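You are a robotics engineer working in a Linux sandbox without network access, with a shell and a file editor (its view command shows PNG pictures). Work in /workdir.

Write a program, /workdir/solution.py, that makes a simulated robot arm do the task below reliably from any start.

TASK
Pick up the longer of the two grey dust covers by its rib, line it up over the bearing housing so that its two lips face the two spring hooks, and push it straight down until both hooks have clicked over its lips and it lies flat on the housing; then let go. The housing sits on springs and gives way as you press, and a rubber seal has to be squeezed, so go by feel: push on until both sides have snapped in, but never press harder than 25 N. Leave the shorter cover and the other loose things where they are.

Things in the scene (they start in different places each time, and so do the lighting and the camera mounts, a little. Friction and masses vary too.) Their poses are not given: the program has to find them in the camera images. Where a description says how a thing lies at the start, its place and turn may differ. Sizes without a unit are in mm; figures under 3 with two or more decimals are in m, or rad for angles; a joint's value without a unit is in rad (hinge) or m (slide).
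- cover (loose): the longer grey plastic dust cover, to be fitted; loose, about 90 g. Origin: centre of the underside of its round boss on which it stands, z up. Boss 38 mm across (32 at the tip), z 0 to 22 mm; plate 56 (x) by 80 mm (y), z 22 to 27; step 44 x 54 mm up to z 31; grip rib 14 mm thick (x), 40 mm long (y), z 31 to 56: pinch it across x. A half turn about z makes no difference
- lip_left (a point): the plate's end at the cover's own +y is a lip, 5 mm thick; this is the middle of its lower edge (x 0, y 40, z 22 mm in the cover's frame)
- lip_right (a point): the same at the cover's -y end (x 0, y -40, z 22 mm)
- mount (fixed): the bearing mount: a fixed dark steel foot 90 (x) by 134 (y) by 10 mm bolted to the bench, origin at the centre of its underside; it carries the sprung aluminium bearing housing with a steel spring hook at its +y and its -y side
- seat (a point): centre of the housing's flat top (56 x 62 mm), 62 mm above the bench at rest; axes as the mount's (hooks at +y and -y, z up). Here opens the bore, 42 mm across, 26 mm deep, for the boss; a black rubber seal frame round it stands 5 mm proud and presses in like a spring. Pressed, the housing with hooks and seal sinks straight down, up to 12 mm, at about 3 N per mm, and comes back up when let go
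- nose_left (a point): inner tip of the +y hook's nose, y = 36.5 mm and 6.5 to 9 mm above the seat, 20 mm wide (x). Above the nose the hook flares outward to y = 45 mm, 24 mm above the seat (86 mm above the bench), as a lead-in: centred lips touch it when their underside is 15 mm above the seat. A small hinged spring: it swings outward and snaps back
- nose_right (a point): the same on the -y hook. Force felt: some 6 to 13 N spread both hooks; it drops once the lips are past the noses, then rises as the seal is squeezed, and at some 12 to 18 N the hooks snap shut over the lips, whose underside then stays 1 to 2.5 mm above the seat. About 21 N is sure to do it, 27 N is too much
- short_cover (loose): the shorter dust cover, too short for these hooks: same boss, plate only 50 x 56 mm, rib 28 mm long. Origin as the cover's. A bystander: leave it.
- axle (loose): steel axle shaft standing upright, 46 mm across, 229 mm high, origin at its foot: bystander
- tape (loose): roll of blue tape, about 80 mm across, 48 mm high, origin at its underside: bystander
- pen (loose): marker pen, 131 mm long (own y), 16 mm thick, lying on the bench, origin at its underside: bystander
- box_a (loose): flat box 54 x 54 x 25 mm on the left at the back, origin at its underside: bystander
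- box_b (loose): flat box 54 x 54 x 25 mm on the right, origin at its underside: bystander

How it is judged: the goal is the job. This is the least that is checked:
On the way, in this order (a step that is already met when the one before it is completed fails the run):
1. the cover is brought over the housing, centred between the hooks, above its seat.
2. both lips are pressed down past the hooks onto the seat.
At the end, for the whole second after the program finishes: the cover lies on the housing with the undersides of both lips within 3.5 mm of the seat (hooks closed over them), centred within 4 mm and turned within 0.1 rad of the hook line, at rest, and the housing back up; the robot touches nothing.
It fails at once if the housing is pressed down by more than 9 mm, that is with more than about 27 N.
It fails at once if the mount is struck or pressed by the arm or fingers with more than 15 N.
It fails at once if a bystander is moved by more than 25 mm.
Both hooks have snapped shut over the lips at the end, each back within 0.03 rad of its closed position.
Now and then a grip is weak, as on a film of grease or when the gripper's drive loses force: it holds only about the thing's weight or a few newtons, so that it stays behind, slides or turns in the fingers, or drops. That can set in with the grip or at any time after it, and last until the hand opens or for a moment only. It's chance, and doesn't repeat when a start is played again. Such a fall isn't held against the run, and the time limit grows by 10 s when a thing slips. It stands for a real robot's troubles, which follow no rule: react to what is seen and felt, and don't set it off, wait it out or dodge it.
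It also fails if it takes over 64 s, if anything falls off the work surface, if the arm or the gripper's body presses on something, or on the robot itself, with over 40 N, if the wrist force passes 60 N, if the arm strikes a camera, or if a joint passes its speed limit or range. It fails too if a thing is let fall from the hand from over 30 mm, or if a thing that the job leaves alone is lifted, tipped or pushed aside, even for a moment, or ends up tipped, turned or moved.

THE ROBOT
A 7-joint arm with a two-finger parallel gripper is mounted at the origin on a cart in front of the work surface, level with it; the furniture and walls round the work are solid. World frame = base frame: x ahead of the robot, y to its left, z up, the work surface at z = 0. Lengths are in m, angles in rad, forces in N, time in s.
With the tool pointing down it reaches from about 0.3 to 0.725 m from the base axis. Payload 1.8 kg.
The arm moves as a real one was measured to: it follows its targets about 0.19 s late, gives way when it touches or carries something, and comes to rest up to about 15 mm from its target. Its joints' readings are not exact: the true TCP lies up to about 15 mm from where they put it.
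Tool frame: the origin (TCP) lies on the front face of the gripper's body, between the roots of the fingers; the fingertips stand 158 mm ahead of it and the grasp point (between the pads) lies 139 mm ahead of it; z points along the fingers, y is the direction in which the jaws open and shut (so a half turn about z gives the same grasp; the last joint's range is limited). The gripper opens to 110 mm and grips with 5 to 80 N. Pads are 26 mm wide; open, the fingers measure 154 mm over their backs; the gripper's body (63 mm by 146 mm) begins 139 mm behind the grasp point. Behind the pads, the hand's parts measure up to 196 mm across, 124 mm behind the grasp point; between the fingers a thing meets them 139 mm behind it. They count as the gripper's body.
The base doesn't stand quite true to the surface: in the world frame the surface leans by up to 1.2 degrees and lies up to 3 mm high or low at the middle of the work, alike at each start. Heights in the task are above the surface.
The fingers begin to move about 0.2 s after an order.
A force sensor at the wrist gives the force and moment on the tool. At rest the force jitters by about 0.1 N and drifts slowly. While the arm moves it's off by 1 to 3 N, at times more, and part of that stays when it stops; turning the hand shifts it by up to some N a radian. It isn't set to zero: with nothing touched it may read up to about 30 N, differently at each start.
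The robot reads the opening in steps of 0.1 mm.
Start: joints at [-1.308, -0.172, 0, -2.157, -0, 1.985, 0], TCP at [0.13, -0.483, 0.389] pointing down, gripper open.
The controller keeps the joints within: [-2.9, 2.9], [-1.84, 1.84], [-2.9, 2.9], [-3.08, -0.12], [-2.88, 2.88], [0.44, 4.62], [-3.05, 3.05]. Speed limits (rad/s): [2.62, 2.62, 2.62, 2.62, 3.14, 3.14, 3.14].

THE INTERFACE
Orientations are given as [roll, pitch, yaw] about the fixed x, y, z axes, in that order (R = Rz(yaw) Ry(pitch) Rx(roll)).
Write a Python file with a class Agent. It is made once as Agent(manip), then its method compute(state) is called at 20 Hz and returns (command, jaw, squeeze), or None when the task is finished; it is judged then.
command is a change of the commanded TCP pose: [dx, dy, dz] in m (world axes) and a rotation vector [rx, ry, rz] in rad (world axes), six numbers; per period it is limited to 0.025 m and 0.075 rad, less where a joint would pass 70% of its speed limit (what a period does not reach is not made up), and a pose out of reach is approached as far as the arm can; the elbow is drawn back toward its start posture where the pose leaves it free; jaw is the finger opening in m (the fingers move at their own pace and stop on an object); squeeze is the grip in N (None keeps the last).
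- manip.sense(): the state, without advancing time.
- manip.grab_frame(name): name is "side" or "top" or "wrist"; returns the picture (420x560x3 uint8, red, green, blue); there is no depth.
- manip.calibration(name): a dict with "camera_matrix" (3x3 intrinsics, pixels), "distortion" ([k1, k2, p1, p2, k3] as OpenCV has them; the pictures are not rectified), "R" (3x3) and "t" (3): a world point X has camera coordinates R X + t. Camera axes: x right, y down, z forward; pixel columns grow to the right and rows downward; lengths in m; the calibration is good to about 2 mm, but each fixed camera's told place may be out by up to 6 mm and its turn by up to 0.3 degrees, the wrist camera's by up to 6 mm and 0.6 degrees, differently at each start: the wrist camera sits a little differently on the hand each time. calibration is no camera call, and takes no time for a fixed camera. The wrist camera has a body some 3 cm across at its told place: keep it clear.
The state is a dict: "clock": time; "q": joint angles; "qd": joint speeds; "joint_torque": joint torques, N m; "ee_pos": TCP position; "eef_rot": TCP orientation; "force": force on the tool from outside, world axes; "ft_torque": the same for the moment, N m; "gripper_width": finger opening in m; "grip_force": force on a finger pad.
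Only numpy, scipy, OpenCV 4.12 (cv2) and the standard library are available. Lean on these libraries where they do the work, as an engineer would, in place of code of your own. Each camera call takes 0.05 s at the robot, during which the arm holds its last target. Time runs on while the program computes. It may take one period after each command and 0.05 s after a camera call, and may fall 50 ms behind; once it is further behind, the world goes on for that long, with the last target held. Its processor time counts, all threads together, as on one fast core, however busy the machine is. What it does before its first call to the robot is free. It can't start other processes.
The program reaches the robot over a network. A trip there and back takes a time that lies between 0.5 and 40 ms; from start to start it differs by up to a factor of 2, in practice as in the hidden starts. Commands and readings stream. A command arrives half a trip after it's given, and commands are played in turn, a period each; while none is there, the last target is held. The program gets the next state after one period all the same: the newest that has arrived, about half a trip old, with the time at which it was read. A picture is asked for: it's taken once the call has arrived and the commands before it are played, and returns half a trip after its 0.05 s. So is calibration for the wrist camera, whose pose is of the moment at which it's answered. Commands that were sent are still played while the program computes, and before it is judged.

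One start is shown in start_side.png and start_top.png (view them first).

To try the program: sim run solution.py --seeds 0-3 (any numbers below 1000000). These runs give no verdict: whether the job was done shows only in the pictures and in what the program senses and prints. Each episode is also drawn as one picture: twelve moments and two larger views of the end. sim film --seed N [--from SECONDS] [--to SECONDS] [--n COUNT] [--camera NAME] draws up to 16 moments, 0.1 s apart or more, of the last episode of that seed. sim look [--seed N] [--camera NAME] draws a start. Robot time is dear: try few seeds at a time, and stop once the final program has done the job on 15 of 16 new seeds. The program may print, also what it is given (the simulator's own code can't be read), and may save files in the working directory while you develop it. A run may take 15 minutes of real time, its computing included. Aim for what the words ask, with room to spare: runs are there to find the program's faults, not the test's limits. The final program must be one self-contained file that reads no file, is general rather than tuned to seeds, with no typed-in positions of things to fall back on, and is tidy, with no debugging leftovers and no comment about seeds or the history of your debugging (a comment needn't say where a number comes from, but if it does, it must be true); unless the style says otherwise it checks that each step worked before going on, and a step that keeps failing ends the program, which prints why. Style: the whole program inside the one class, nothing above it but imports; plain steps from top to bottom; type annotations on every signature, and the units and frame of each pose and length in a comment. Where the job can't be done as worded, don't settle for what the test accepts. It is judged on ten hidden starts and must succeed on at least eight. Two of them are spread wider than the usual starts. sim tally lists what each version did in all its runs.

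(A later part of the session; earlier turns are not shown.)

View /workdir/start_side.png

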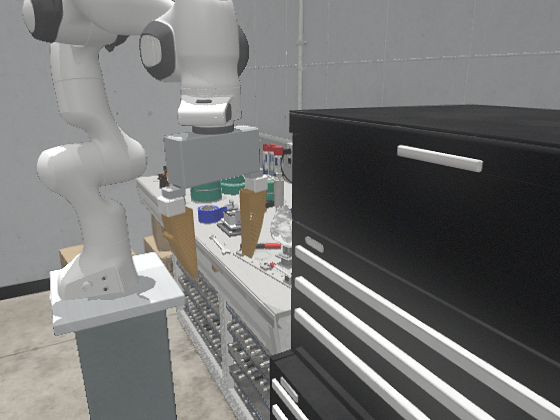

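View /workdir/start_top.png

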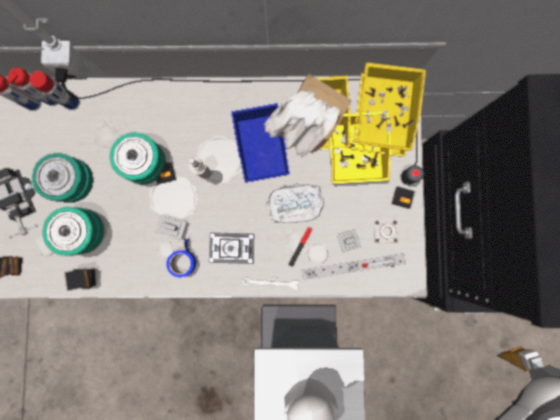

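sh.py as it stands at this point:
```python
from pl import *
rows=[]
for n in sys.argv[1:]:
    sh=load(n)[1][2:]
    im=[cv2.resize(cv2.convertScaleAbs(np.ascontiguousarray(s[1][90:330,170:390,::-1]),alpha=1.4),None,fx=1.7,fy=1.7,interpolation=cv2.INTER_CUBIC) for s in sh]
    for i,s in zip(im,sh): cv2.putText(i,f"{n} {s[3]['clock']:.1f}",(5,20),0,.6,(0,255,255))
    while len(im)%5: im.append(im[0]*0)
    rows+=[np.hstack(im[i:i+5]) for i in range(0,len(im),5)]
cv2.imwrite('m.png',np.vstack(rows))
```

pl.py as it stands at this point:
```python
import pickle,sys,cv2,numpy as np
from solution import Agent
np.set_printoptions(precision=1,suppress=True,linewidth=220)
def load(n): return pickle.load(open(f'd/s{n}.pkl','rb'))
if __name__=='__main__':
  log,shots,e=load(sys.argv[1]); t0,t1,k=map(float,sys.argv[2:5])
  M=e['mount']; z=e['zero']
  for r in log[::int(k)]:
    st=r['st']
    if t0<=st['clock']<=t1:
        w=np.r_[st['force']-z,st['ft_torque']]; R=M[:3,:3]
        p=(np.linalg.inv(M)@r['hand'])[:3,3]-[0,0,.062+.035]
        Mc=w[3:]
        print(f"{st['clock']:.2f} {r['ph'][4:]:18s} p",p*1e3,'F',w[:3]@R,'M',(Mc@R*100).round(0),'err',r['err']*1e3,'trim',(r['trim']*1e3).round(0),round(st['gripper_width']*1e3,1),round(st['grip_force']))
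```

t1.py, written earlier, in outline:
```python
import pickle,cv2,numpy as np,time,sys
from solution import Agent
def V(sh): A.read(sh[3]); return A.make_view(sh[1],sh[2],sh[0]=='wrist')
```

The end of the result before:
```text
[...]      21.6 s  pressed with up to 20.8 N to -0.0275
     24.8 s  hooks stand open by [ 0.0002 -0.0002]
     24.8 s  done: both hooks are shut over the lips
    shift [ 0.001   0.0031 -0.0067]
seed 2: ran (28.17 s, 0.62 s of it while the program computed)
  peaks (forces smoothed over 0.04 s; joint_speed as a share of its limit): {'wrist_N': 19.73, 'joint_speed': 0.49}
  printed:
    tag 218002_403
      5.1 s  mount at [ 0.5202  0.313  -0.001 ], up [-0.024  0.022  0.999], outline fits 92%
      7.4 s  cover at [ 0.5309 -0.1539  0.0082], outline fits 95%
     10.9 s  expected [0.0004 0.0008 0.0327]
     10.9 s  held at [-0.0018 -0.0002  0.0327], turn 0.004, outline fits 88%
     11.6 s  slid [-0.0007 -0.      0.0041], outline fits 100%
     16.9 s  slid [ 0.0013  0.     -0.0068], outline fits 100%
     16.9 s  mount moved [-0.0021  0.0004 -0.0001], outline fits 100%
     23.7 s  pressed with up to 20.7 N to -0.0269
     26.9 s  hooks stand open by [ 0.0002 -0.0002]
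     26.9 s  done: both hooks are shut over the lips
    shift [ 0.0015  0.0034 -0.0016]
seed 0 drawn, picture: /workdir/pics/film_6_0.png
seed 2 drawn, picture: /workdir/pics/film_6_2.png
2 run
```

```bash
cd /workdir; python3 sh.py 0 2; python3 pl.py 2 14.5 26 3
```

View /workdir/m.png

```text
14.61 carry/move         p [-26.5  62.5  43.1] F [ 0.1 -0.5 -0.5] M [-6. 21.  6.] err [  2.7   3.7   5.2 -24.6  20.7 -29.3] trim [  6.   4.  -2.  11. -20.  10.] 11.9 40
14.76 carry/move         p [-16.4  40.4  43.3] F [ 0.4 -0.4  0. ] M [-6. 22.  6.] err [  2.7   3.1   5.6 -25.1  19.1 -28.2] trim [  6.   4.  -2.  11. -20.  10.] 11.9 40
14.91 carry/move         p [-7.8 22.1 43.5] F [ 0.8 -0.1 -0.2] M [-7. 21.  6.] err [  2.8   1.5   5.9 -26.   17.4 -27.2] trim [  6.   4.  -2.  11. -20.  10.] 11.9 40
15.06 carry/move         p [-1.4  8.3 43.5] F [ 0.3 -0.1 -0. ] M [-9. 20.  6.] err [  2.9  -0.8   6.2 -27.1  15.4 -26.1] trim [  6.   4.  -2.  11. -20.  10.] 11.9 40
15.21 insert/line_up/move p [ 1.4  0.7 43.2] F [ 0.2 -1.  -0.7] M [-11.  21.   8.] err [  2.3  -2.8   6.7 -27.6  13.7 -24.1] trim [  7.   3.   0.   3. -16.   3.] 11.9 40
15.36 insert/line_up/move p [ 0.5 -0.4 41.9] F [ 0.3 -0.5  0.4] M [-6. 23.  7.] err [  1.1  -3.    4.8 -23.2  11.  -17.5] trim [  7.   2.   2.  -4. -12.  -3.] 11.9 40
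15.51 insert/line_up/wait p [-1.3  1.4 36.4] F [ 0.6 -0.1  0.2] M [-4. 27.  7.] err [  0.2  -0.7  -0.3 -15.    6.6  -9.9] trim [  7.   2.   2. -10.  -9.  -7.] 11.9 40
15.66 insert/line_up/wait p [-1.6  3.4 28.9] F [-0.3 -0.1 -0.8] M [-6. 27.  7.] err [ 0.7  1.2  0.8 -6.3 -1.3 -4.5] trim [  7.   2.   2. -13.  -9.  -9.] 11.9 40
15.81 insert/line_up/zero_force p [-1.9  2.8 25.7] F [ 0.1 -0.2 -0.7] M [-8. 27.  6.] err [ 0.2  0.9  4.1 -2.7 -3.8 -1.6] trim [  7.   2.   3. -13. -10. -10.] 11.9 40
15.96 insert/line_up/zero_force p [-2.5  1.2 26.2] F [-0.3 -0.1  0.2] M [-9. 25.  7.] err [-1.  -0.4  3.5 -1.9 -1.  -0.7] trim [  7.   2.   3. -13. -10. -10.] 11.9 40
16.11 insert/line_up/move p [-3.3  0.4 27.1] F [ 0.3  0.2 -0. ] M [-11.  25.   7.] err [-2.1 -0.9  2.6 -1.1  2.1 -1. ] trim [  7.   2.   3. -13. -10. -10.] 11.9 40
16.26 insert/line_up/move p [-4.   0.6 27.1] F [-0.3  0.2 -0.6] M [-8. 23.  6.] err [-2.6 -0.4  2.6  0.8  3.5 -0.6] trim [  6.   2.   4. -13.  -9. -10.] 11.9 40
16.41 insert/line_up/move p [-4.3  1.3 26.1] F [-0.4  0.2 -0.1] M [-10.  25.   8.] err [-2.6  0.3 -0.5  3.4  3.1 -0.2] trim [  6.   2.   4. -13.  -8. -10.] 11.9 40
16.56 insert/line_up/wait p [-3.8  2.6 22.2] F [-0.3  0.5 -0.1] M [-12.  25.   7.] err [-1.5  1.3 -3.4  7.9 -1.7  0.1] trim [  5.   2.   3. -11.  -8. -10.] 11.9 40
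16.71 insert/line_up/wait p [-3.   4.  17.9] F [ 0.   0.5 -0.9] M [-12.  26.   7.] err [-0.3  2.3 -1.2 12.6 -7.2  0.2] trim [  5.   3.   3.  -7.  -9. -10.] 11.9 40
16.91 insert/line_up/move p [-2.9  4.7 16.2] F [-0.3  0.5  0.1] M [-14.  29.   8.] err [ 0.   2.9  0.5 15.8 -8.5  0.1] trim [  5.   4.   3.  -3. -12. -10.] 11.9 40
17.06 insert/line_up/move p [-3.1  4.5 16.2] F [-0.3  0.2 -0.3] M [-14.  25.   7.] err [-0.4  2.8  0.1 16.5 -7.4 -0.4] trim [  5.   4.   3.   2. -14. -10.] 11.9 40
17.21 insert/line_up/settle/wait p [-3.2  3.5 15.3] F [ 0.3 -0.  -0.6] M [-14.  26.   7.] err [-2.5  2.2 -2.2 15.  -3.3 -1.7] trim [  4.   5.   2.   7. -16. -10.] 11.9 40
17.36 insert/line_up/settle p [-2.9  3.  13.4] F [ 0.2 -0.2 -0.2] M [-14.  23.   7.] err [-2.6  1.7 -0.7 14.1 -0.3 -3. ] trim [  3.   6.   2.  12. -16. -11.] 11.9 40
17.51 insert/line_up/settle p [-2.6  2.6 11.8] F [-0.4  0.2 -0.8] M [-12.  25.   7.] err [-2.5  1.3  0.9 11.9  1.7 -2.2] trim [  2.   7.   2.  18. -15. -13.] 11.9 40
17.66 insert/line_up/settle p [-1.8  1.9 10.5] F [-0.1  0.4 -0.3] M [-12.  24.   6.] err [-2.1  0.3  2.2  7.1  1.5  1.5] trim [  1.   7.   3.  22. -15. -13.] 11.9 40
17.81 insert/line_up/settle p [-0.9  1.2  9.9] F [ 0.   0.1 -0.2] M [-11.  24.   7.] err [-1.7 -0.6  2.9  3.   0.5  5.3] trim [  0.   7.   4.  24. -14. -11.] 11.9 40
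17.96 insert/line_up/settle p [-0.5  0.7  9.7] F [-0.   0.3 -0.4] M [-11.  25.   8.] err [-1.4 -1.3  3.   0.7 -0.4  8. ] trim [ -0.   6.   5.  25. -14.  -7.] 11.9 40
18.11 insert/line_up/settle p [-0.3  0.5  9.9] F [-0.1  0.  -0.3] M [-10.  26.   6.] err [-1.3 -1.5  2.9 -0.2 -0.5  9.4] trim [ -1.   6.   7.  25. -15.  -3.] 11.9 40
18.26 insert/press       p [-0.4  0.5 10.9] F [-0.4 -0.3  0.2] M [-11.  26.   7.] err [-1.4 -1.5  1.9 -0.7  0.8 10.1] trim [ -1.   5.   7.  24. -14.  -0.] 11.9 40
18.41 insert/press       p [-0.2  1.2 11.3] F [-0.  -0.1  0. ] M [-9. 24.  7.] err [-0.9 -1.   0.3 -0.1  1.3 10.4] trim [ -2.   5.   7.  24. -14.   3.] 11.9 40
18.56 insert/press       p [ 0.3  2.1 10.1] F [ 0.1 -0.1 -0.6] M [-9. 24.  7.] err [-0.1 -0.4 -0.3  0.7  0.9  9.8] trim [ -2.   5.   7.  24. -14.   6.] 11.9 40
18.71 insert/press       p [0.8 3.  8.4] F [-0.1  0.1 -0.2] M [-9. 25.  7.] err [ 0.7  0.2 -0.4  1.   0.4  7.4] trim [ -2.   5.   7.  25. -14.   8.] 11.9 40
18.86 insert/press       p [0.9 3.6 7. ] F [-0.2 -0.3 -0.3] M [-9. 25.  7.] err [ 1.1  0.7 -0.8  0.8  0.4  4.9] trim [ -1.   5.   7.  25. -13.  10.] 11.9 40
19.01 insert/press       p [1.  3.9 5.8] F [ 0.1 -0.  -0.6] M [-11.  25.   7.] err [ 1.3  1.  -1.5  0.3  0.7  2.8] trim [ -1.   5.   7.  25. -13.  11.] 11.9 40
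19.16 insert/press       p [1.1 4.2 4.9] F [ 0.2 -0.1 -0.3] M [-10.  25.   6.] err [ 1.5  1.2 -2.3 -0.1  1.2  1.4] trim [ -1.   5.   7.  25. -13.  12.] 11.9 40
19.31 insert/press       p [1.2 4.4 4. ] F [-0.2 -0.  -0.3] M [-9. 25.  7.] err [ 1.7  1.3 -3.3 -0.4  1.5  0.5] trim [ -0.   6.   7.  25. -13.  12.] 11.9 40
19.46 insert/press       p [1.4 4.6 3.3] F [-0.4 -0.1 -0.7] M [-8. 24.  4.] err [ 2.   1.4 -4.3 -0.6  1.9  0. ] trim [  0.   6.   7.  25. -12.  12.] 11.9 40
19.61 insert/press       p [1.4 4.7 2.8] F [0.2 0.2 0.6] M [-2. 18.  6.] err [ 2.1  1.4 -5.6 -0.8  2.2 -0.1] trim [  1.   7.   7.  25. -11.  12.] 11.9 40
19.76 insert/press       p [1.4 4.5 2.7] F [0.  0.4 1.2] M [ 2. 17.  6.] err [ 2.   1.2 -7.4 -1.   2.5 -0. ] trim [  2.   7.   7.  24. -11.  12.] 11.9 40
19.91 insert/press       p [1.4 4.4 2.3] F [0.3 0.4 1.8] M [ 9. 13.  4.] err [ 2.   1.1 -8.7 -1.   2.5  0.1] trim [  2.   7.   7.  24. -10.  12.] 11.9 40
20.06 insert/press       p [1.4 4.3 1.9] F [0.4 0.4 2.6] M [15.  8.  5.] err [  2.    1.  -10.1  -1.1   2.4   0.2] trim [ 3.  8.  7. 24. -9. 12.] 11.9 40
20.21 insert/press       p [1.4 4.1 1.3] F [0.6 0.4 3.4] M [20.  4.  4.] err [  2.    0.8 -11.3  -1.2   2.3   0.3] trim [ 3.  8.  7. 23. -9. 12.] 11.9 40
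20.36 insert/press       p [1.4 3.9 0.6] F [0.7 0.8 4.4] M [26. -2.  6.] err [  1.9   0.6 -12.8  -1.4   2.3   0.4] trim [ 3.  8.  7. 23. -8. 12.] 11.9 40
20.51 insert/press       p [ 1.4  3.6 -0.3] F [0.9 0.7 5.7] M [35. -9.  5.] err [  1.8   0.3 -14.9  -1.7   2.4   0.4] trim [ 3.  8.  7. 23. -8. 12.] 11.9 40
20.66 insert/press       p [ 1.4  3.3 -1.2] F [0.7 0.6 7.1] M [ 44. -15.   4.] err [  1.7  -0.1 -17.   -1.8   2.6   0.4] trim [ 3.  8.  7. 22. -7. 12.] 11.9 40
20.81 insert/press       p [ 1.4  3.  -2. ] F [1.1 1.  8.2] M [ 51. -23.   4.] err [  1.6  -0.4 -19.2  -1.9   2.8   0.4] trim [ 3.  8.  7. 22. -6. 12.] 11.9 40
20.96 insert/press       p [ 1.4  2.7 -2.8] F [0.9 1.1 9.5] M [ 62. -28.   2.] err [  1.4  -0.8 -21.3  -2.1   3.    0.3] trim [ 3.  8.  7. 22. -6. 12.] 11.9 41
21.11 insert/press       p [ 1.4  2.3 -3.7] F [ 1.4  0.6 10.7] M [ 69. -32.   1.] err [  1.1  -1.1 -23.5  -2.2   3.2   0.2] trim [ 3.  8.  7. 21. -5. 12.] 11.9 41
21.26 insert/press       p [ 1.4  2.1 -4.5] F [ 1.8  1.  11.9] M [ 79. -37.   2.] err [  0.9  -1.4 -25.7  -2.1   3.3  -0. ] trim [ 3.  8.  7. 21. -4. 12.] 11.9 41
21.41 insert/press       p [ 1.4  1.9 -5.4] F [ 1.4  1.4 12.8] M [ 90. -41.   1.] err [  0.6  -1.6 -27.8  -1.8   3.3  -0.2] trim [ 3.  8.  7. 20. -4. 12.] 11.9 41
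21.56 insert/press       p [ 1.4  1.8 -7.8] F [0.1 1.3 3.5] M [26. 16.  8.] err [  0.1  -1.7 -28.4  -2.    3.5  -0.6] trim [ 3.  8.  7. 20. -3. 12.] 11.9 40
21.71 insert/press       p [  1.3   2.8 -19.7] F [ 2.   2.8 12.7] M [ 66. -46.  10.] err [ -0.1  -0.6 -19.5  -0.8  -0.7  -1.3] trim [ 3.  8.  7. 19. -3. 12.] 11.9 40
21.86 insert/press       p [  1.3   2.8 -20.4] F [ 2.2  3.9 12.6] M [101. -56.  11.] err [ -0.2  -0.8 -21.8  -0.7  -1.   -1.4] trim [ 3.  8.  7. 19. -3. 12.] 11.9 40
22.01 insert/press       p [  1.3   2.8 -20.5] F [ 1.7  3.5 12.9] M [ 85. -45.   9.] err [ -0.9  -1.2 -24.7  -0.4  -1.   -1.5] trim [ 3.  8.  7. 19. -3. 11.] 11.9 40
22.16 insert/press       p [  1.4   2.8 -20.9] F [ 2.2  3.7 14.6] M [ 93. -54.  10.] err [ -1.6  -1.9 -27.2  -0.7  -0.3  -1.4] trim [ 3.  8.  7. 19. -3. 11.] 11.9 40
22.31 insert/press       p [  1.4   2.8 -21.8] F [ 2.1  3.4 15.9] M [ 98. -59.  11.] err [ -2.2  -2.5 -29.4  -1.5   1.   -1.4] trim [ 3.  8.  7. 19. -3. 11.] 11.9 40
22.46 insert/press       p [  1.5   2.8 -22.8] F [ 2.1  4.1 16.9] M [ 96. -62.  10.] err [ -2.9  -3.1 -31.2  -2.7   2.6  -1.2] trim [ 3.  8.  7. 18. -3. 10.] 12.8 18
22.61 insert/press       p [  1.5   2.8 -23.5] F [ 2.1  4.2 17.7] M [101. -65.   9.] err [ -3.6  -3.8 -32.9  -3.5   3.6  -1. ] trim [ 3.  8.  7. 18. -2. 10.] 12.8 18
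22.76 insert/press       p [  1.5   2.8 -24. ] F [ 2.2  4.1 18.8] M [100. -66.  11.] err [ -4.4  -4.5 -34.2  -4.1   4.4  -1. ] trim [ 3.  8.  7. 17. -1. 10.] 12.8 18
22.91 insert/press       p [  1.6   2.8 -24.4] F [ 2.2  3.7 19.3] M [ 97. -66.  10.] err [ -5.2  -5.1 -35.3  -4.4   5.1  -0.9] trim [ 3.  8.  7. 16.  0. 10.] 12.8 18
23.06 insert/press       p [  1.6   2.8 -24.7] F [ 2.2  3.6 20. ] M [ 94. -63.   9.] err [ -6.   -5.7 -36.   -4.6   5.6  -1. ] trim [ 3.  8.  7. 15.  1. 10.] 12.8 18
23.21 insert/press       p [  1.6   2.8 -24.9] F [ 2.   3.3 20.3] M [ 89. -60.   9.] err [ -6.8  -6.2 -36.7  -4.6   5.9  -1. ] trim [ 3.  8.  7. 14.  3.  9.] 12.8 18
23.36 insert/press       p [  1.6   2.8 -25.1] F [ 2.   3.  20.5] M [ 85. -57.   7.] err [ -7.5  -6.8 -37.1  -4.6   6.1  -1. ] trim [ 3.  8.  7. 13.  4.  9.] 12.8 18
23.51 insert/press       p [  1.6   2.9 -25.1] F [ 2.   3.1 20.7] M [ 80. -52.  10.] err [ -8.2  -7.2 -37.4  -4.5   6.2  -1.1] trim [ 3.  8.  7. 12.  5.  9.] 12.8 18
23.66 insert/press       p [  1.7   2.9 -25.2] F [ 1.9  3.  20.6] M [ 72. -48.   8.] err [ -8.9  -7.6 -37.7  -4.4   6.3  -1.1] trim [ 3.  8.  7. 11.  7.  9.] 12.8 18
23.81 insert/press       p [  1.7   2.9 -25.2] F [ 1.8  2.9 20.7] M [ 67. -45.   8.] err [ -9.5  -8.  -38.   -4.4   6.3  -1. ] trim [ 3.  8.  7. 10.  8.  8.] 12.8 18
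23.96 insert/press       p [  1.6   2.8 -24.3] F [ 1.8  3.  19. ] M [ 81. -52.   8.] err [-10.3  -8.4 -34.9  -4.9   7.3  -1. ] trim [ 3.  8.  7.  9. 10.  8.] 12.8 18
24.11 insert/press       p [  1.6   2.8 -22.8] F [ 1.3  2.3 16.1] M [ 67. -40.   9.] err [-11.1  -8.7 -30.5  -5.9   9.1  -1. ] trim [ 3.  8.  7.  7. 12.  8.] 12.8 18
24.26 insert/press       p [  1.5   2.8 -21.8] F [ 0.9  2.  13.3] M [ 52. -27.   8.] err [-11.9  -8.9 -25.5  -6.4  10.1  -1. ] trim [ 3.  8.  7.  6. 14.  8.] 12.8 18
24.41 insert/press       p [  1.5   2.9 -20.7] F [ 0.2  1.2 10.5] M [11.  3.  7.] err [-12.4  -9.1 -20.5  -6.5  10.4  -1. ] trim [ 3.  8.  7.  4. 16.  7.] 12.8 18
24.56 insert/press       p [  1.5   2.9 -19.7] F [-0.8 -0.1  7.9] M [-28.  32.   6.] err [-12.6  -9.1 -15.6  -6.6  10.8  -0.9] trim [ 3.  8.  7.  3. 19.  7.] 12.7 18
24.71 insert/press       p [  1.5   3.  -18.7] F [-1.  -0.6  5.2] M [-58.  53.   5.] err [-12.7  -9.  -10.9  -6.5  10.8  -0.8] trim [ 3.  8.  7.  1. 21.  7.] 12.7 18
24.86 let_go/wait        p [  1.5   3.1 -17.8] F [-1.4 -1.6  3.2] M [-79.  65.   6.] err [-12.7  -8.8  -7.6  -5.5   9.4  -0.5] trim [ 3.  8.  7.  1. 21.  7.] 12.7 18
25.01 let_go/wait        p [  2.1   4.  -17.8] F [ 0.2 -1.   2.6] M [-26.  23.   6.] err [-11.8  -8.2  -6.6  -3.5   6.3  -0.2] trim [ 3.  8.  7.  1. 21.  7.] 21.8 1
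25.16 let_go/wait        p [  5.7   6.2 -18.7] F [ 0.6 -0.5  4.1] M [-20.   6.   7.] err [-7.6 -7.6 -5.6  0.3 -4.4  0.7] trim [ 3.  8.  7.  1. 21.  7.] 44.8 2
25.31 let_go/move        p [  6.3   6.2 -18.7] F [ 0.6 -0.5  3.7] M [-29.  -0.   7.] err [-7.1 -7.7 -5.6  0.9 -5.1  0.1] trim [ 3.  8.  7.  1. 21.  7.] 45.9 2
25.46 let_go/move        p [  6.4   6.3 -18.1] F [ 0.5 -0.6  2. ] M [-42.  19.   8.] err [-7.  -7.7 -4.9  1.2 -5.5 -0. ] trim [ 3.  8.  7.  1. 21.  7.] 46.0 1
25.61 let_go/move        p [  6.8   8.6 -13. ] F [ 0.1  0.2 -0.2] M [-8. 25.  7.] err [ -6.   -5.5   5.2   6.6 -12.3   1.5] trim [ 3.  8.  7.  1. 21.  7.] 46.0 0
25.76 let_go/move        p [5.8 9.6 3.9] F [-1.7  0.4  0.4] M [-10.  27.   7.] err [ -6.6  -4.1  11.3  10.3 -15.1   3.2] trim [ 3.  8.  7.  1. 21.  7.] 46.0 0
25.91 hooks_shut/move    p [ 4.5  9.  27.4] F [-0.8  0.5  0.9] M [-12.  28.   6.] err [ -8.   -4.2   7.    9.6 -10.9   3.7] trim [0. 0. 0. 0. 0. 0.] 46.0 0
```

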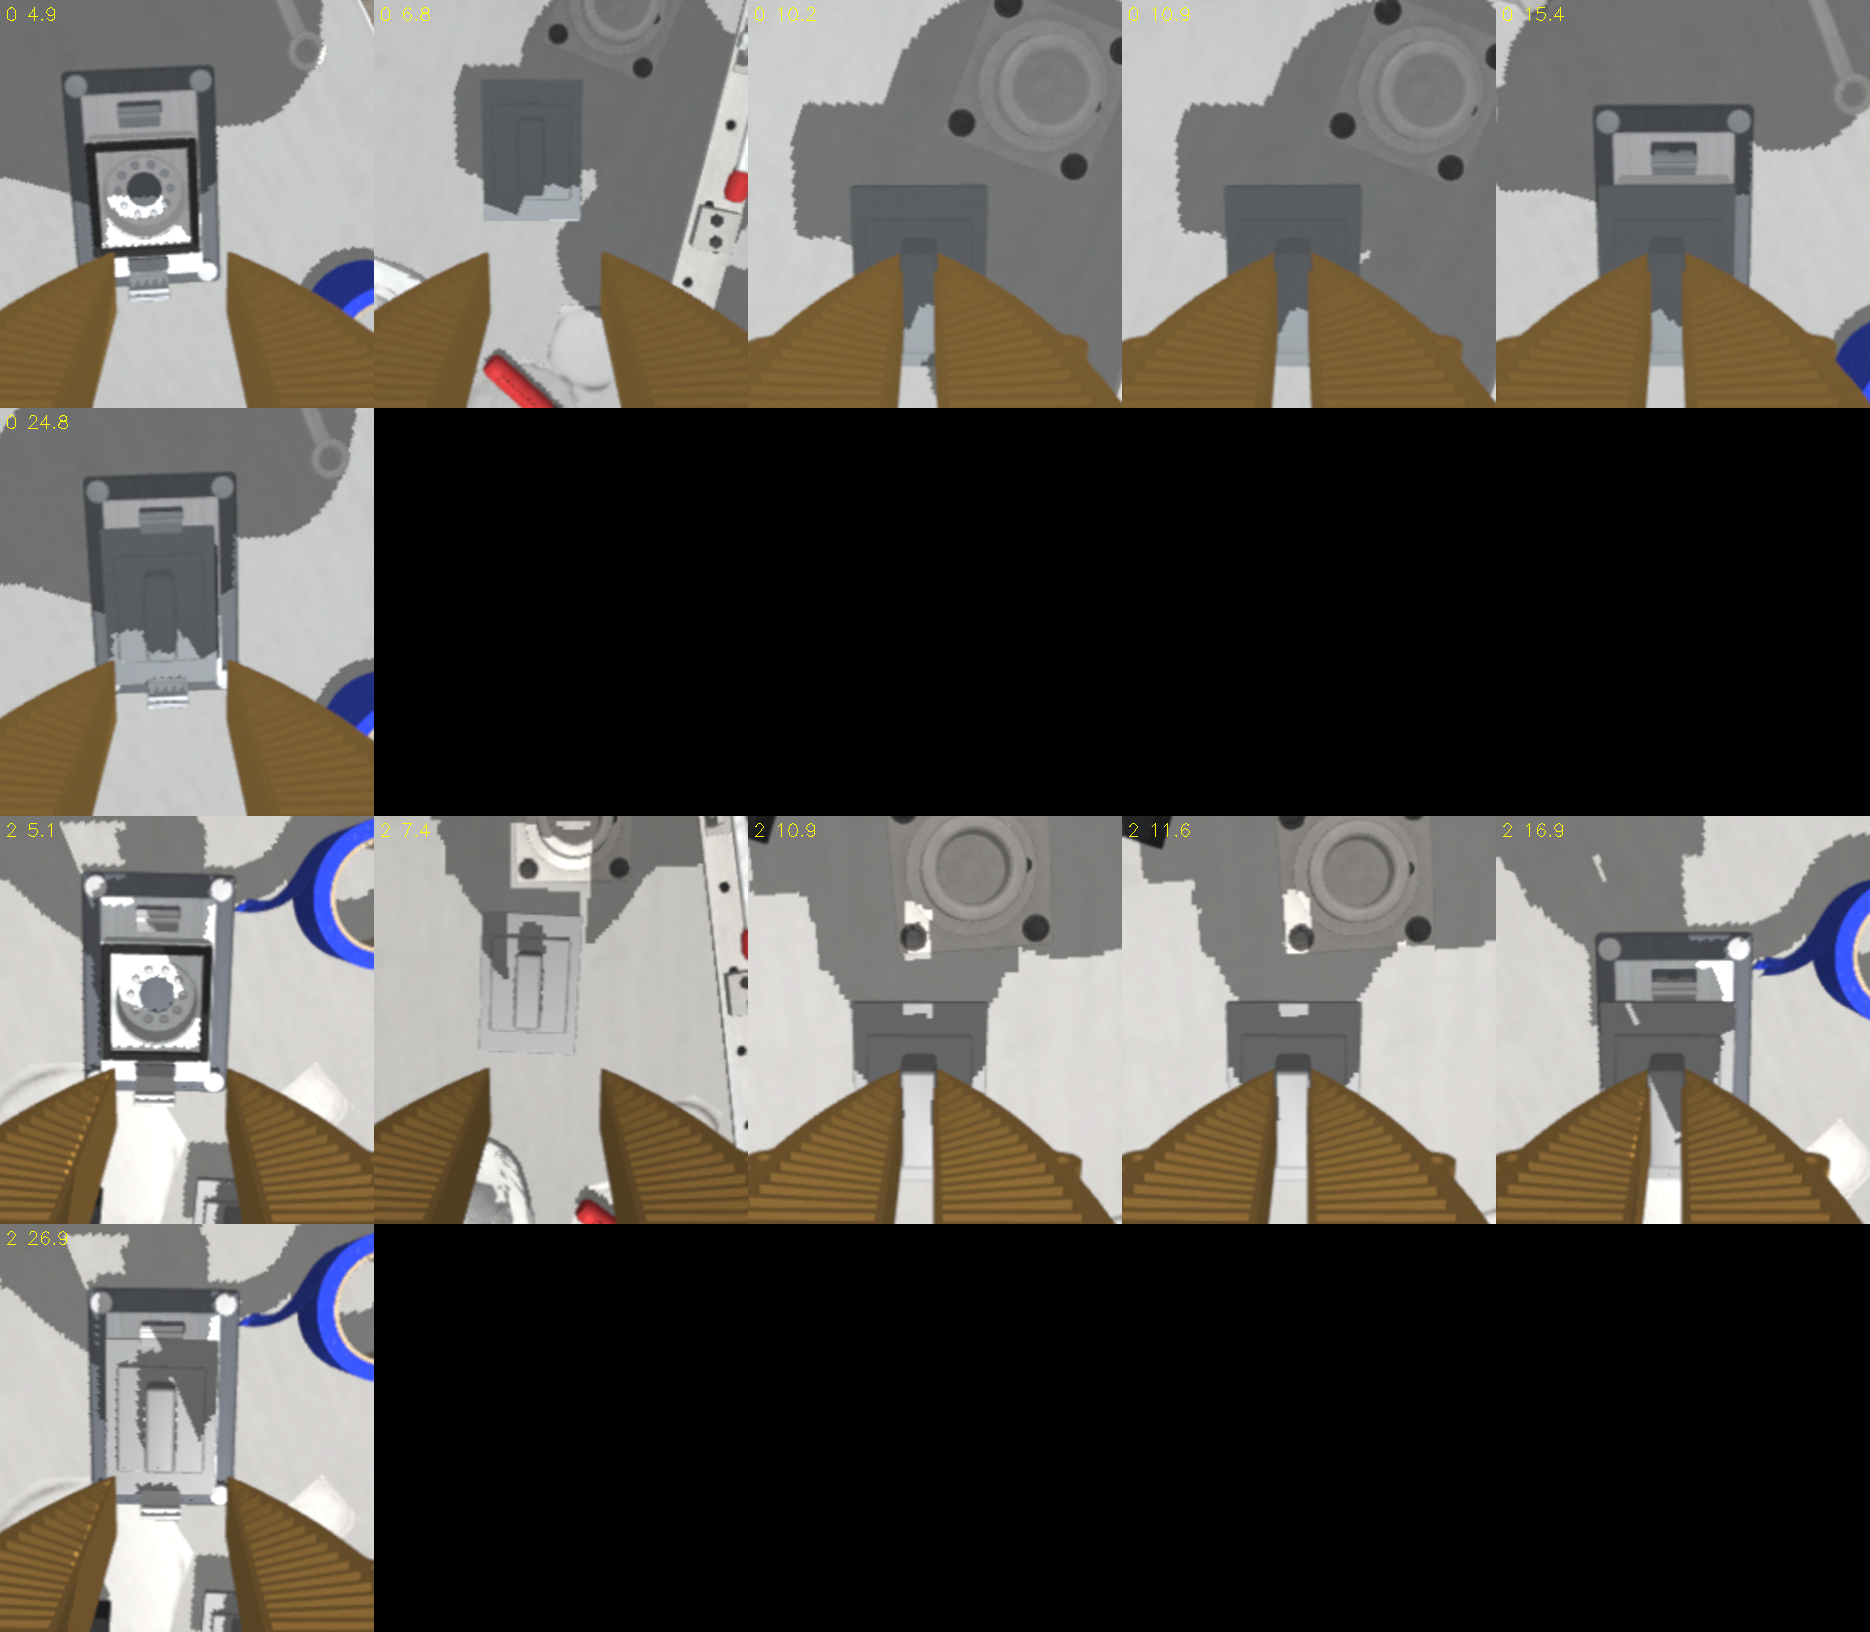

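```bash
cd /workdir; python3 pl.py 0 16 22 3 | cut -c1-110; sim film --seed 2 --from 19 --to 24 --n 12 --camera wrist
```

```text
16.09 insert/press       p [-0.8  2.1 11.1] F [ 0.2 -0.3  0.4] M [-53.   0.  10.] err [-1.  -1.1  2.3  0.1 -3.
16.24 insert/press       p [-1.1  2.4 10.4] F [-0.  -0.   0.6] M [-54.   1.  10.] err [-1.1 -0.8  1.9  0.2 -1.
16.39 insert/press       p [-1.  3.  9.] F [0.3 0.5 0.4] M [-52.   2.  10.] err [-0.7 -0.2  1.4  0.3 -0.5  0.2
16.54 insert/press       p [-0.7  3.7  7.5] F [ 0.1 -0.2  0.2] M [-54.   2.  11.] err [-0.1  0.2  1.1  0.5  0.
16.69 insert/press       p [-0.4  4.2  6.2] F [ 0.6 -0.1  0.1] M [-53.  -1.  10.] err [0.4 0.5 0.7 0.5 1.  0.2
16.84 insert/press       p [-0.1  4.6  5.1] F [-0.1 -0.3  0.2] M [-52.   1.  11.] err [ 0.9  0.7 -0.   0.4  1.
16.99 insert/press       p [0.1 4.9 4.1] F [-0.2  0.3  0.3] M [-50.   1.  10.] err [ 1.2  0.8 -0.9  0.2  2.4  
17.14 insert/press       p [0.2 5.  3.1] F [ 0.1 -0.3  0.7] M [-51.   0.  11.] err [ 1.4  0.9 -1.6  0.   2.7  
17.29 insert/press       p [0.1 4.8 1.5] F [0.  0.2 0.3] M [-52.   1.  11.] err [ 1.2  0.7 -1.8 -0.1  2.4  0.1
17.44 insert/press       p [ 0.   4.6 -0.5] F [-0.   0.5  0. ] M [-50.  -1.   9.] err [ 1.   0.6 -1.6 -0.2  1.
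17.59 insert/press       p [-0.2  4.  -2.3] F [ 0.4 -0.2  0.1] M [-57.  -1.  11.] err [ 0.6  0.1 -1.6 -0.7  1.
17.74 insert/press       p [-0.3  3.8 -3.6] F [0.7 0.2 1.3] M [-50.  -8.  10.] err [ 0.4 -0.  -2.1 -0.8  1.8 -
17.89 insert/press       p [-0.6  3.6 -4.7] F [ 0.5 -0.3  2. ] M [-46.  -9.  11.] err [ 0.1 -0.  -3.6 -0.7  2.
18.04 insert/press       p [-0.8  3.5 -6.2] F [0.3 0.3 3.5] M [-38. -21.  13.] err [-0.1 -0.2 -5.2 -0.6  1.9  
18.19 insert/press       p [-0.8  3.3 -7.6] F [0.9 1.1 4.1] M [-29. -33.  12.] err [-0.1 -0.4 -6.7 -0.6  1.5  
18.34 insert/press       p [-0.7  3.1 -8.9] F [0.8 1.3 5.4] M [-21. -41.  12.] err [-0.2 -0.6 -8.4 -0.7  1.7  
18.49 insert/press       p [ -0.6   3.3 -10.8] F [0.4 0.3 2.5] M [-39. -15.  13.] err [-0.1 -0.6 -9.5 -0.5  1.
18.64 insert/press       p [ -0.5   3.3 -13.8] F [1.6 1.2 7.4] M [-14. -66.  13.] err [-0.2 -0.6 -9.5 -0.5  1.
18.79 insert/press       p [ -0.5   3.3 -14. ] F [1.4 1.3 8. ] M [ -7. -67.  14.] err [ -0.2  -0.7 -12.3  -0.5
18.94 insert/press       p [ -0.4   3.3 -14.8] F [1.  1.6 9.4] M [  0. -73.  14.] err [ -0.5  -0.8 -14.5  -1. 
19.09 insert/press       p [ -0.4   3.3 -15.7] F [ 1.3  2.1 10.6] M [  8. -82.  14.] err [ -0.7  -0.9 -16.6  -
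19.24 insert/press       p [ -0.4   3.2 -16.5] F [ 2.1  1.8 12.3] M [ 16. -92.  13.] err [ -1.   -1.2 -18.8  -
19.39 insert/press       p [ -0.3   3.2 -17.6] F [ 2.   2.2 13.1] M [ 23. -95.  14.] err [ -1.4  -1.4 -20.7  -
19.54 insert/press       p [ -0.3   3.2 -18.3] F [ 1.9  2.3 15. ] M [  30. -103.   15.] err [ -1.8  -1.5 -22.9
19.69 insert/press       p [ -0.2   3.2 -19. ] F [ 2.   2.4 16.2] M [  37. -106.   15.] err [ -2.3  -1.7 -25.3
19.84 insert/press       p [ -0.4   3.1 -19.9] F [ 2.4  2.8 17. ] M [ 44. -98.  14.] err [ -3.   -1.9 -27.   -
19.99 insert/press       p [ -0.3   2.4 -21.5] F [ 1.7  1.9 16.6] M [ 21. -79.  13.] err [ -4.   -2.7 -27.6  -
20.14 insert/press       p [ -0.3   2.  -22.9] F [ 2.2  2.2 17.7] M [ 25. -89.  12.] err [ -4.9  -3.2 -28.3  -
20.29 insert/press       p [ -0.2   2.  -23.3] F [ 2.1  2.2 18.2] M [ 26. -90.  14.] err [ -5.5  -3.3 -29.8  -
20.44 insert/press       p [ -0.2   1.9 -23.6] F [ 1.9  2.  18.8] M [ 22. -85.  12.] err [ -6.1  -3.5 -31.   -
20.59 insert/press       p [ -0.2   1.9 -24. ] F [ 1.5  1.9 19.1] M [ 19. -84.  11.] err [ -6.7  -3.7 -31.9  -
20.74 insert/press       p [ -0.2   1.9 -24.3] F [ 1.8  1.9 19.4] M [ 16. -82.  11.] err [ -7.2  -3.8 -32.7  -
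20.89 insert/press       p [ -0.1   1.9 -24.5] F [ 1.6  2.  19.9] M [ 13. -79.  11.] err [ -7.6  -4.  -33.4  -
21.04 insert/press       p [ -0.1   1.9 -24.7] F [ 1.7  1.8 20.2] M [ 10. -74.  11.] err [ -8.1  -4.1 -34.   -
21.19 insert/press       p [ -0.1   1.9 -24.8] F [ 1.4  1.6 20.5] M [  4. -70.  11.] err [ -8.5  -4.1 -34.4  -
21.34 insert/press       p [ -0.1   1.9 -24.9] F [ 1.4  1.4 20.6] M [ -1. -65.  12.] err [ -8.9  -4.2 -34.8  -
21.49 insert/press       p [ -0.    1.9 -25. ] F [ 1.4  1.2 20.6] M [ -5. -60.  10.] err [ -9.2  -4.2 -35.1  -
21.64 insert/press       p [ -0.    1.9 -25.1] F [ 1.2  0.9 20.6] M [-11. -54.  11.] err [ -9.6  -4.2 -35.3  -
21.79 insert/press       p [ -0.    1.9 -25.1] F [ 1.1  0.9 20.6] M [ -8. -52.   9.] err [ -9.8  -4.2 -35.6  -
21.94 insert/press       p [ -0.1   1.7 -24.9] F [ 2.   2.1 20.5] M [ 32. -85.  11.] err [-10.4  -4.1 -29.7  -
picture: /workdir/pics/part_0_2.png
```

View /workdir/pics/part_0_2.png

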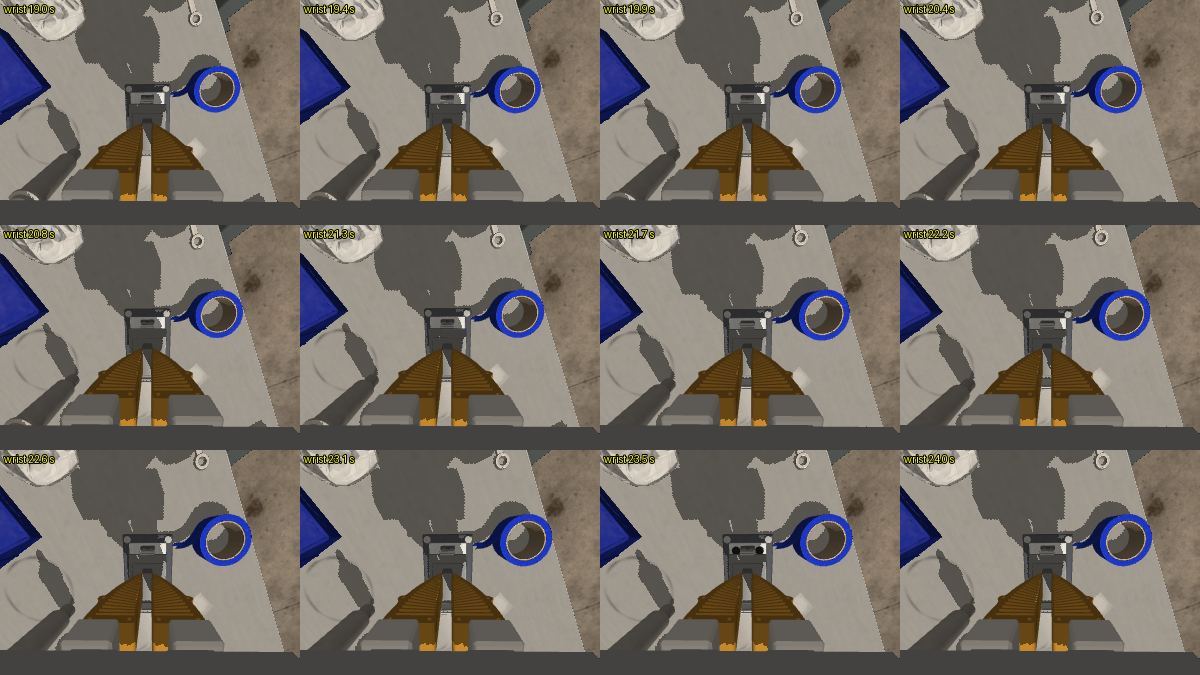

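```bash
cd /workdir; cat > t5.py <<'E'
from pl import *
np.set_printoptions(precision=4)
import t1
A=t1.A;o=[]
for n in sys.argv[1:]:
    log,sh,e=load(n); A.camera_shift=e['camera_shift']; row=[]
    for s,m in ((sh[2],sh[3][4]['mount']),(sh[6],e['mount']),(sh[-1],sh[3][4]['mount'])):
        v=t1.V(s); 
        if s is sh[-1]: m,_=A.fit(v,m,A.foot_outline(v,m),[0,1,2,5],dark=True)
        hk=A.outline((.02,.09),.086,.086,np.zeros(3),.004); hk=hk[np.abs(hk[:,2,1])>.5]
        pc=[A.foot_outline(v,m),hk,A.seal_outline(v,m)]
        if s is sh[6]:
            c=v['hand']@e['held']; p=A.cover_outline(v,c); rel=np.linalg.inv(m)@c; p[:,0]=A.apply(rel,p[:,0]); pc[2]=p
            print('cover in mount',rel[:3,3],rel[:3,2],'eye',A.eye(v,m))
        if s is sh[-1]:
            c=m@A.pose([0,0,.042]); c,f=A.fit(v,c,A.cover_outline(v,c),[0,1,5],reaches=(4,2)); rel=np.linalg.inv(m)@c; print('final',rel[:3,3],f);p=A.cover_outline(v,c); p[:,0]=A.apply(rel,p[:,0]); pc[2]=p
        row.append(t1.show(s[1],v,m,np.vstack(pc),m[:3,3]+[0,0,.04],80,4))
    o.append(np.hstack(row))
cv2.imwrite('m.png',np.vstack(o))
E
python3 t5.py 0 2
```

View /workdir/m.png

```text
cover in mount [-0.0025 -0.0022  0.0758] [-0.0118  0.0048  0.9999] eye [-0.0006  0.0797  0.3289]
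final [-0.0013  0.001   0.042 ] 0.5789473684210527
cover in mount [-0.003   0.0028  0.0765] [-0.0025 -0.0195  0.9998] eye [0.0011 0.0808 0.335 ]
final [0.0007 0.0006 0.042 ] 0.631578947368421
```

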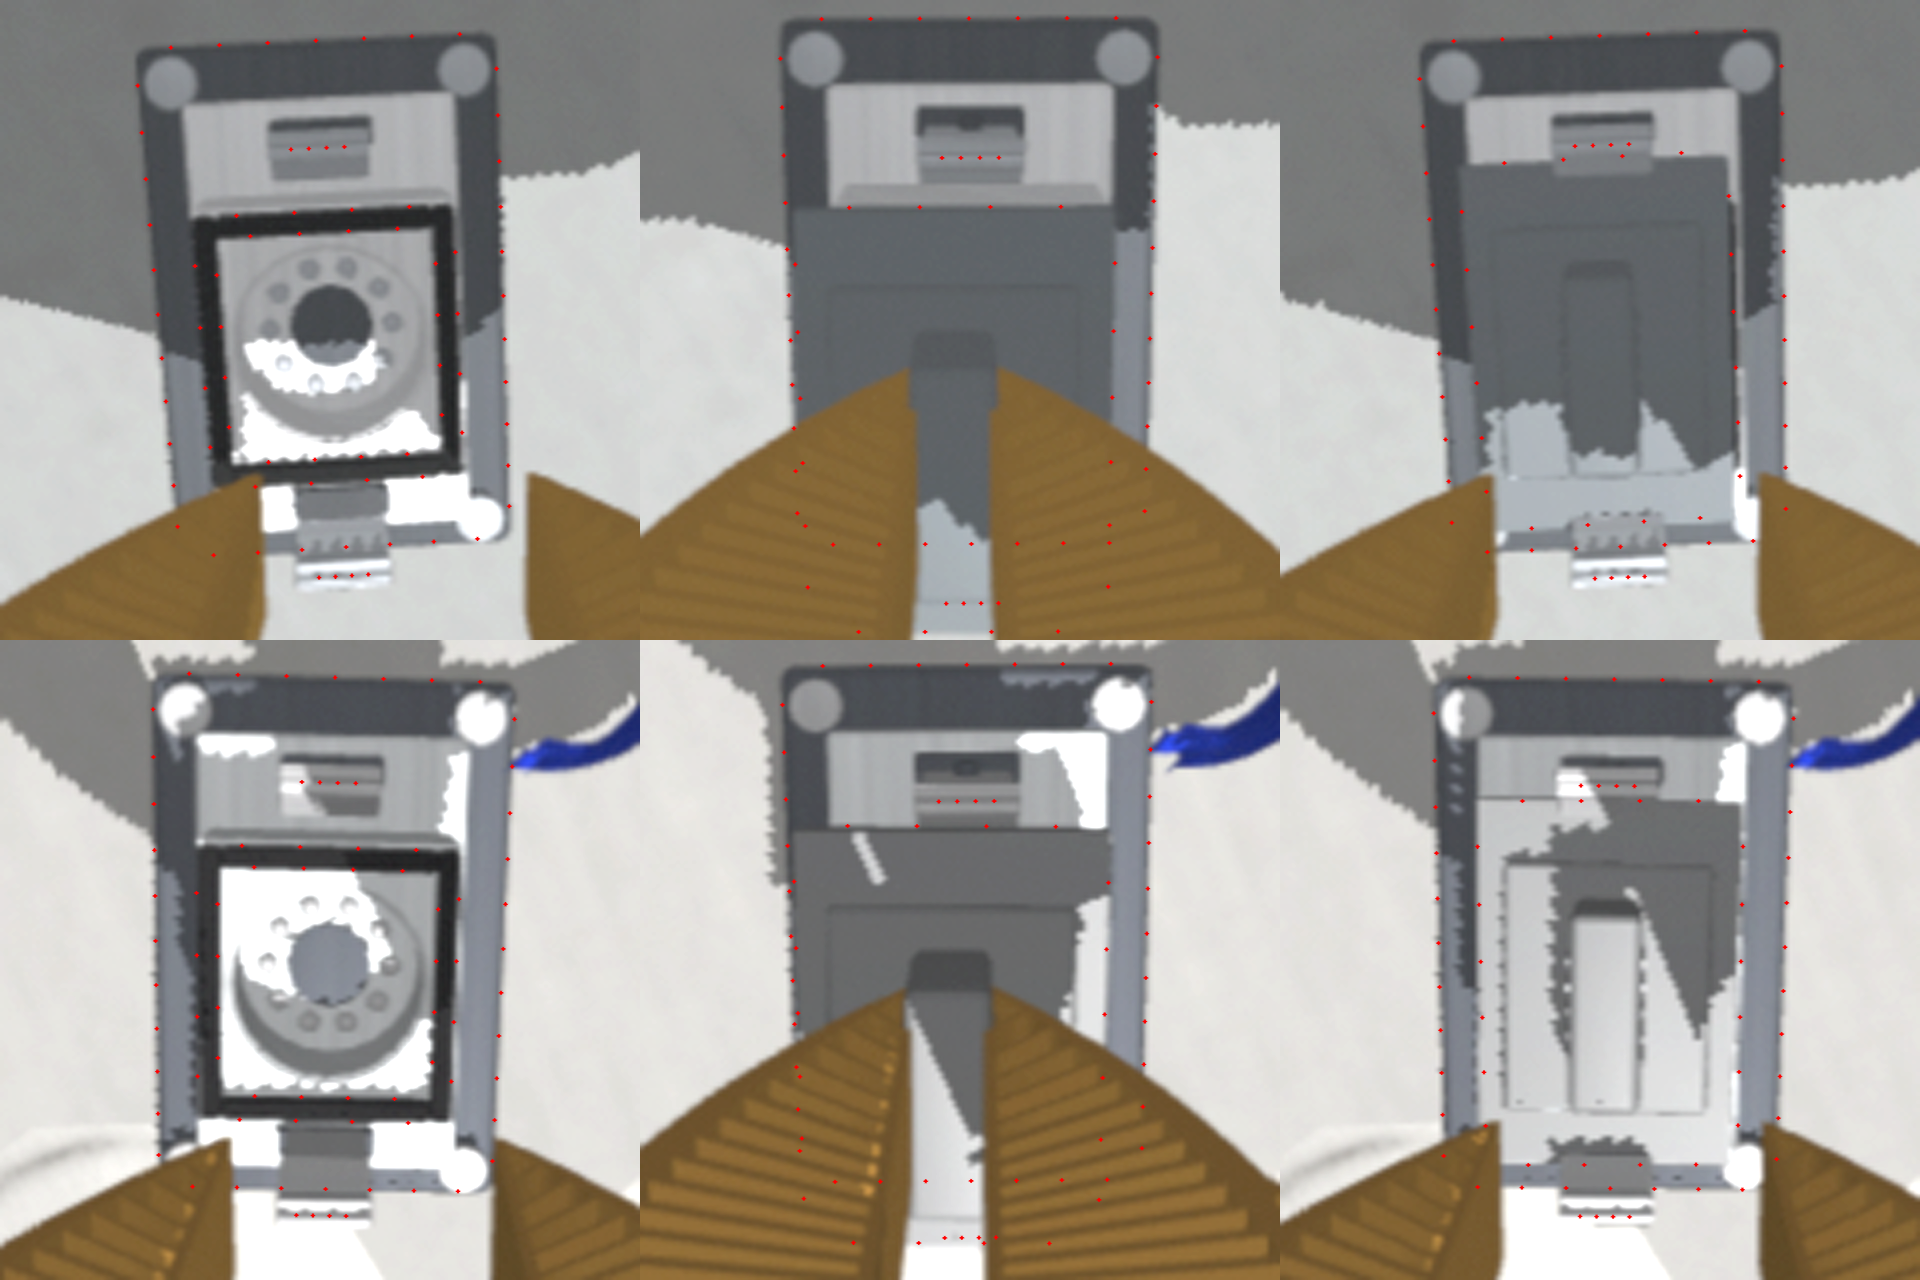

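```bash
cd /workdir; cat > arm.py <<'E'
import pickle,numpy as np
from scipy.spatial.transform import Rotation as Ro
from scipy.optimize import least_squares
np.set_printoptions(precision=4,suppress=True,linewidth=200)
a=[0,0,0,.0825,-.0825,0,.088]; d=[.333,0,.316,0,.384,0,0]; al=np.array([0,-1,1,1,-1,1,1])*np.pi/2
def fk(q,L=0.):
    T=np.eye(4); Z=[];O=[]
    for i in range(7):
        c,s,ca,sa=np.cos(q[i]),np.sin(q[i]),np.cos(al[i]),np.sin(al[i])
        T=T@np.array([[c,-s,0,a[i]],[s*ca,c*ca,-sa,-sa*d[i]],[s*sa,c*sa,ca,ca*d[i]],[0,0,0,1]]); Z.append(T[:3,2]);O.append(T[:3,3])
    T=T.copy();T[:3,3]+=T[:3,2]*L; Z=np.array(Z)
    return T,np.vstack([np.cross(Z,T[:3,3]-np.array(O)).T,Z.T])
l,_=pickle.load(open('d/p1.pkl','rb'))
st=l[0][0]; T,_=fk(st['q']); L=(st['ee_pos']-T[:3,3])@T[:3,2]; q0=st['q'].copy()
def diff(A,B): return np.r_[A[:3,3]-B[:3,3],Ro.from_matrix(A[:3,:3]@B[:3,:3].T).as_rotvec()]
def ik(qc,X,kn):
    for i in range(2):
        T,J=fk(qc,L); P=np.linalg.pinv(J); qc=qc+P@diff(X,T)+(i==0)*kn*(np.eye(7)-P@J)@(q0-qc)
    return qc
def adv(X,c):
    X=X.copy(); X[:3,3]+=c[:3]; X[:3,:3]=Ro.from_rotvec(c[3:]).as_matrix()@X[:3,:3]; return X
if __name__=='__main__':
  print(L,T[:3,3]+L*T[:3,2]-st['ee_pos'],Ro.from_matrix(T[:3,:3]).as_euler('xyz'))
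  t=np.array([s['clock'] for s,c in l]); Q=np.array([s['q'] for s,c in l]); QD=np.array([s['qd'] for s,c in l])
  best=None
  for kn in (.01,.02,.03,.05,.07,.1):
    X=fk(q0,L)[0]; qc=q0.copy(); C=[]
    for s,c in l: X=adv(X,c); qc=ik(qc,X,kn); C.append(qc)
    C=np.array(C); e=np.abs(C-Q)[np.abs(QD).max(1)<.01].mean(0); print(kn,e)
    if best is None or e.sum()<best[0]: best=(e.sum(),C,kn)
  C=best[1]; tt=np.arange(0,t[-1],.01); par=[]
  for j in range(7):
    def sim(p):
        u=np.interp(tt-p[2],t,C[:,j])+p[3]; q=Q[0,j]; o=[]
        for x in u:
            e=x-q; q+=.01*(e-min(max(e,-p[0]),p[0]))/p[1]; o.append(q)
        return np.interp(t,tt,o)-Q[:,j]
    r=least_squares(sim,[.005,.1,.08,0],loss='soft_l1',f_scale=.001,x_scale=[.005,.1,.1,.005]); print(j,r.x,np.median(np.abs(r.fun))); par.append(r.x)
  pickle.dump((np.array(par),best[2]),open('d/arm.pkl','wb'))
E
python3 arm.py
```

```text
0.19049999999999995 [-0. -0.  0.] [ 3.1416  0.0021 -1.308 ]
0.01 [0.8904 0.0339 0.8878 0.0134 0.0351 0.0152 0.0347]
0.02 [0.8516 0.0322 0.8494 0.0134 0.0322 0.0152 0.0326]
0.03 [0.8478 0.0323 0.8455 0.0134 0.0322 0.0152 0.0326]
0.05 [1.4838 0.6686 1.3371 0.0435 0.728  0.2376 0.5267]
0.07 [1.484  0.6696 1.337  0.0436 0.7289 0.2383 0.5273]
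0.1 [1.4841 0.6694 1.3371 0.0436 0.7287 0.2382 0.5272]
0 [ 0.0045  0.0036 -0.0155  0.0044] 0.8051515502059647
1 [0.0267 0.2664 0.0246 0.0172] 0.006307240598134365
2 [  0.5557   0.5893 -13.1418  -0.547 ] 0.06138152270955653
3 [ 0.0173  0.1508  0.177  -0.0021] 0.0070763475722199765
4 [-0.0814 11.9971 -1.1954 -0.1105] 0.00318466367267433
5 [0.0278 0.1091 0.1287 0.0085] 0.00217641304153271
6 [ 0.0299  0.256  -0.0633  0.0083] 0.025397272988224584
```

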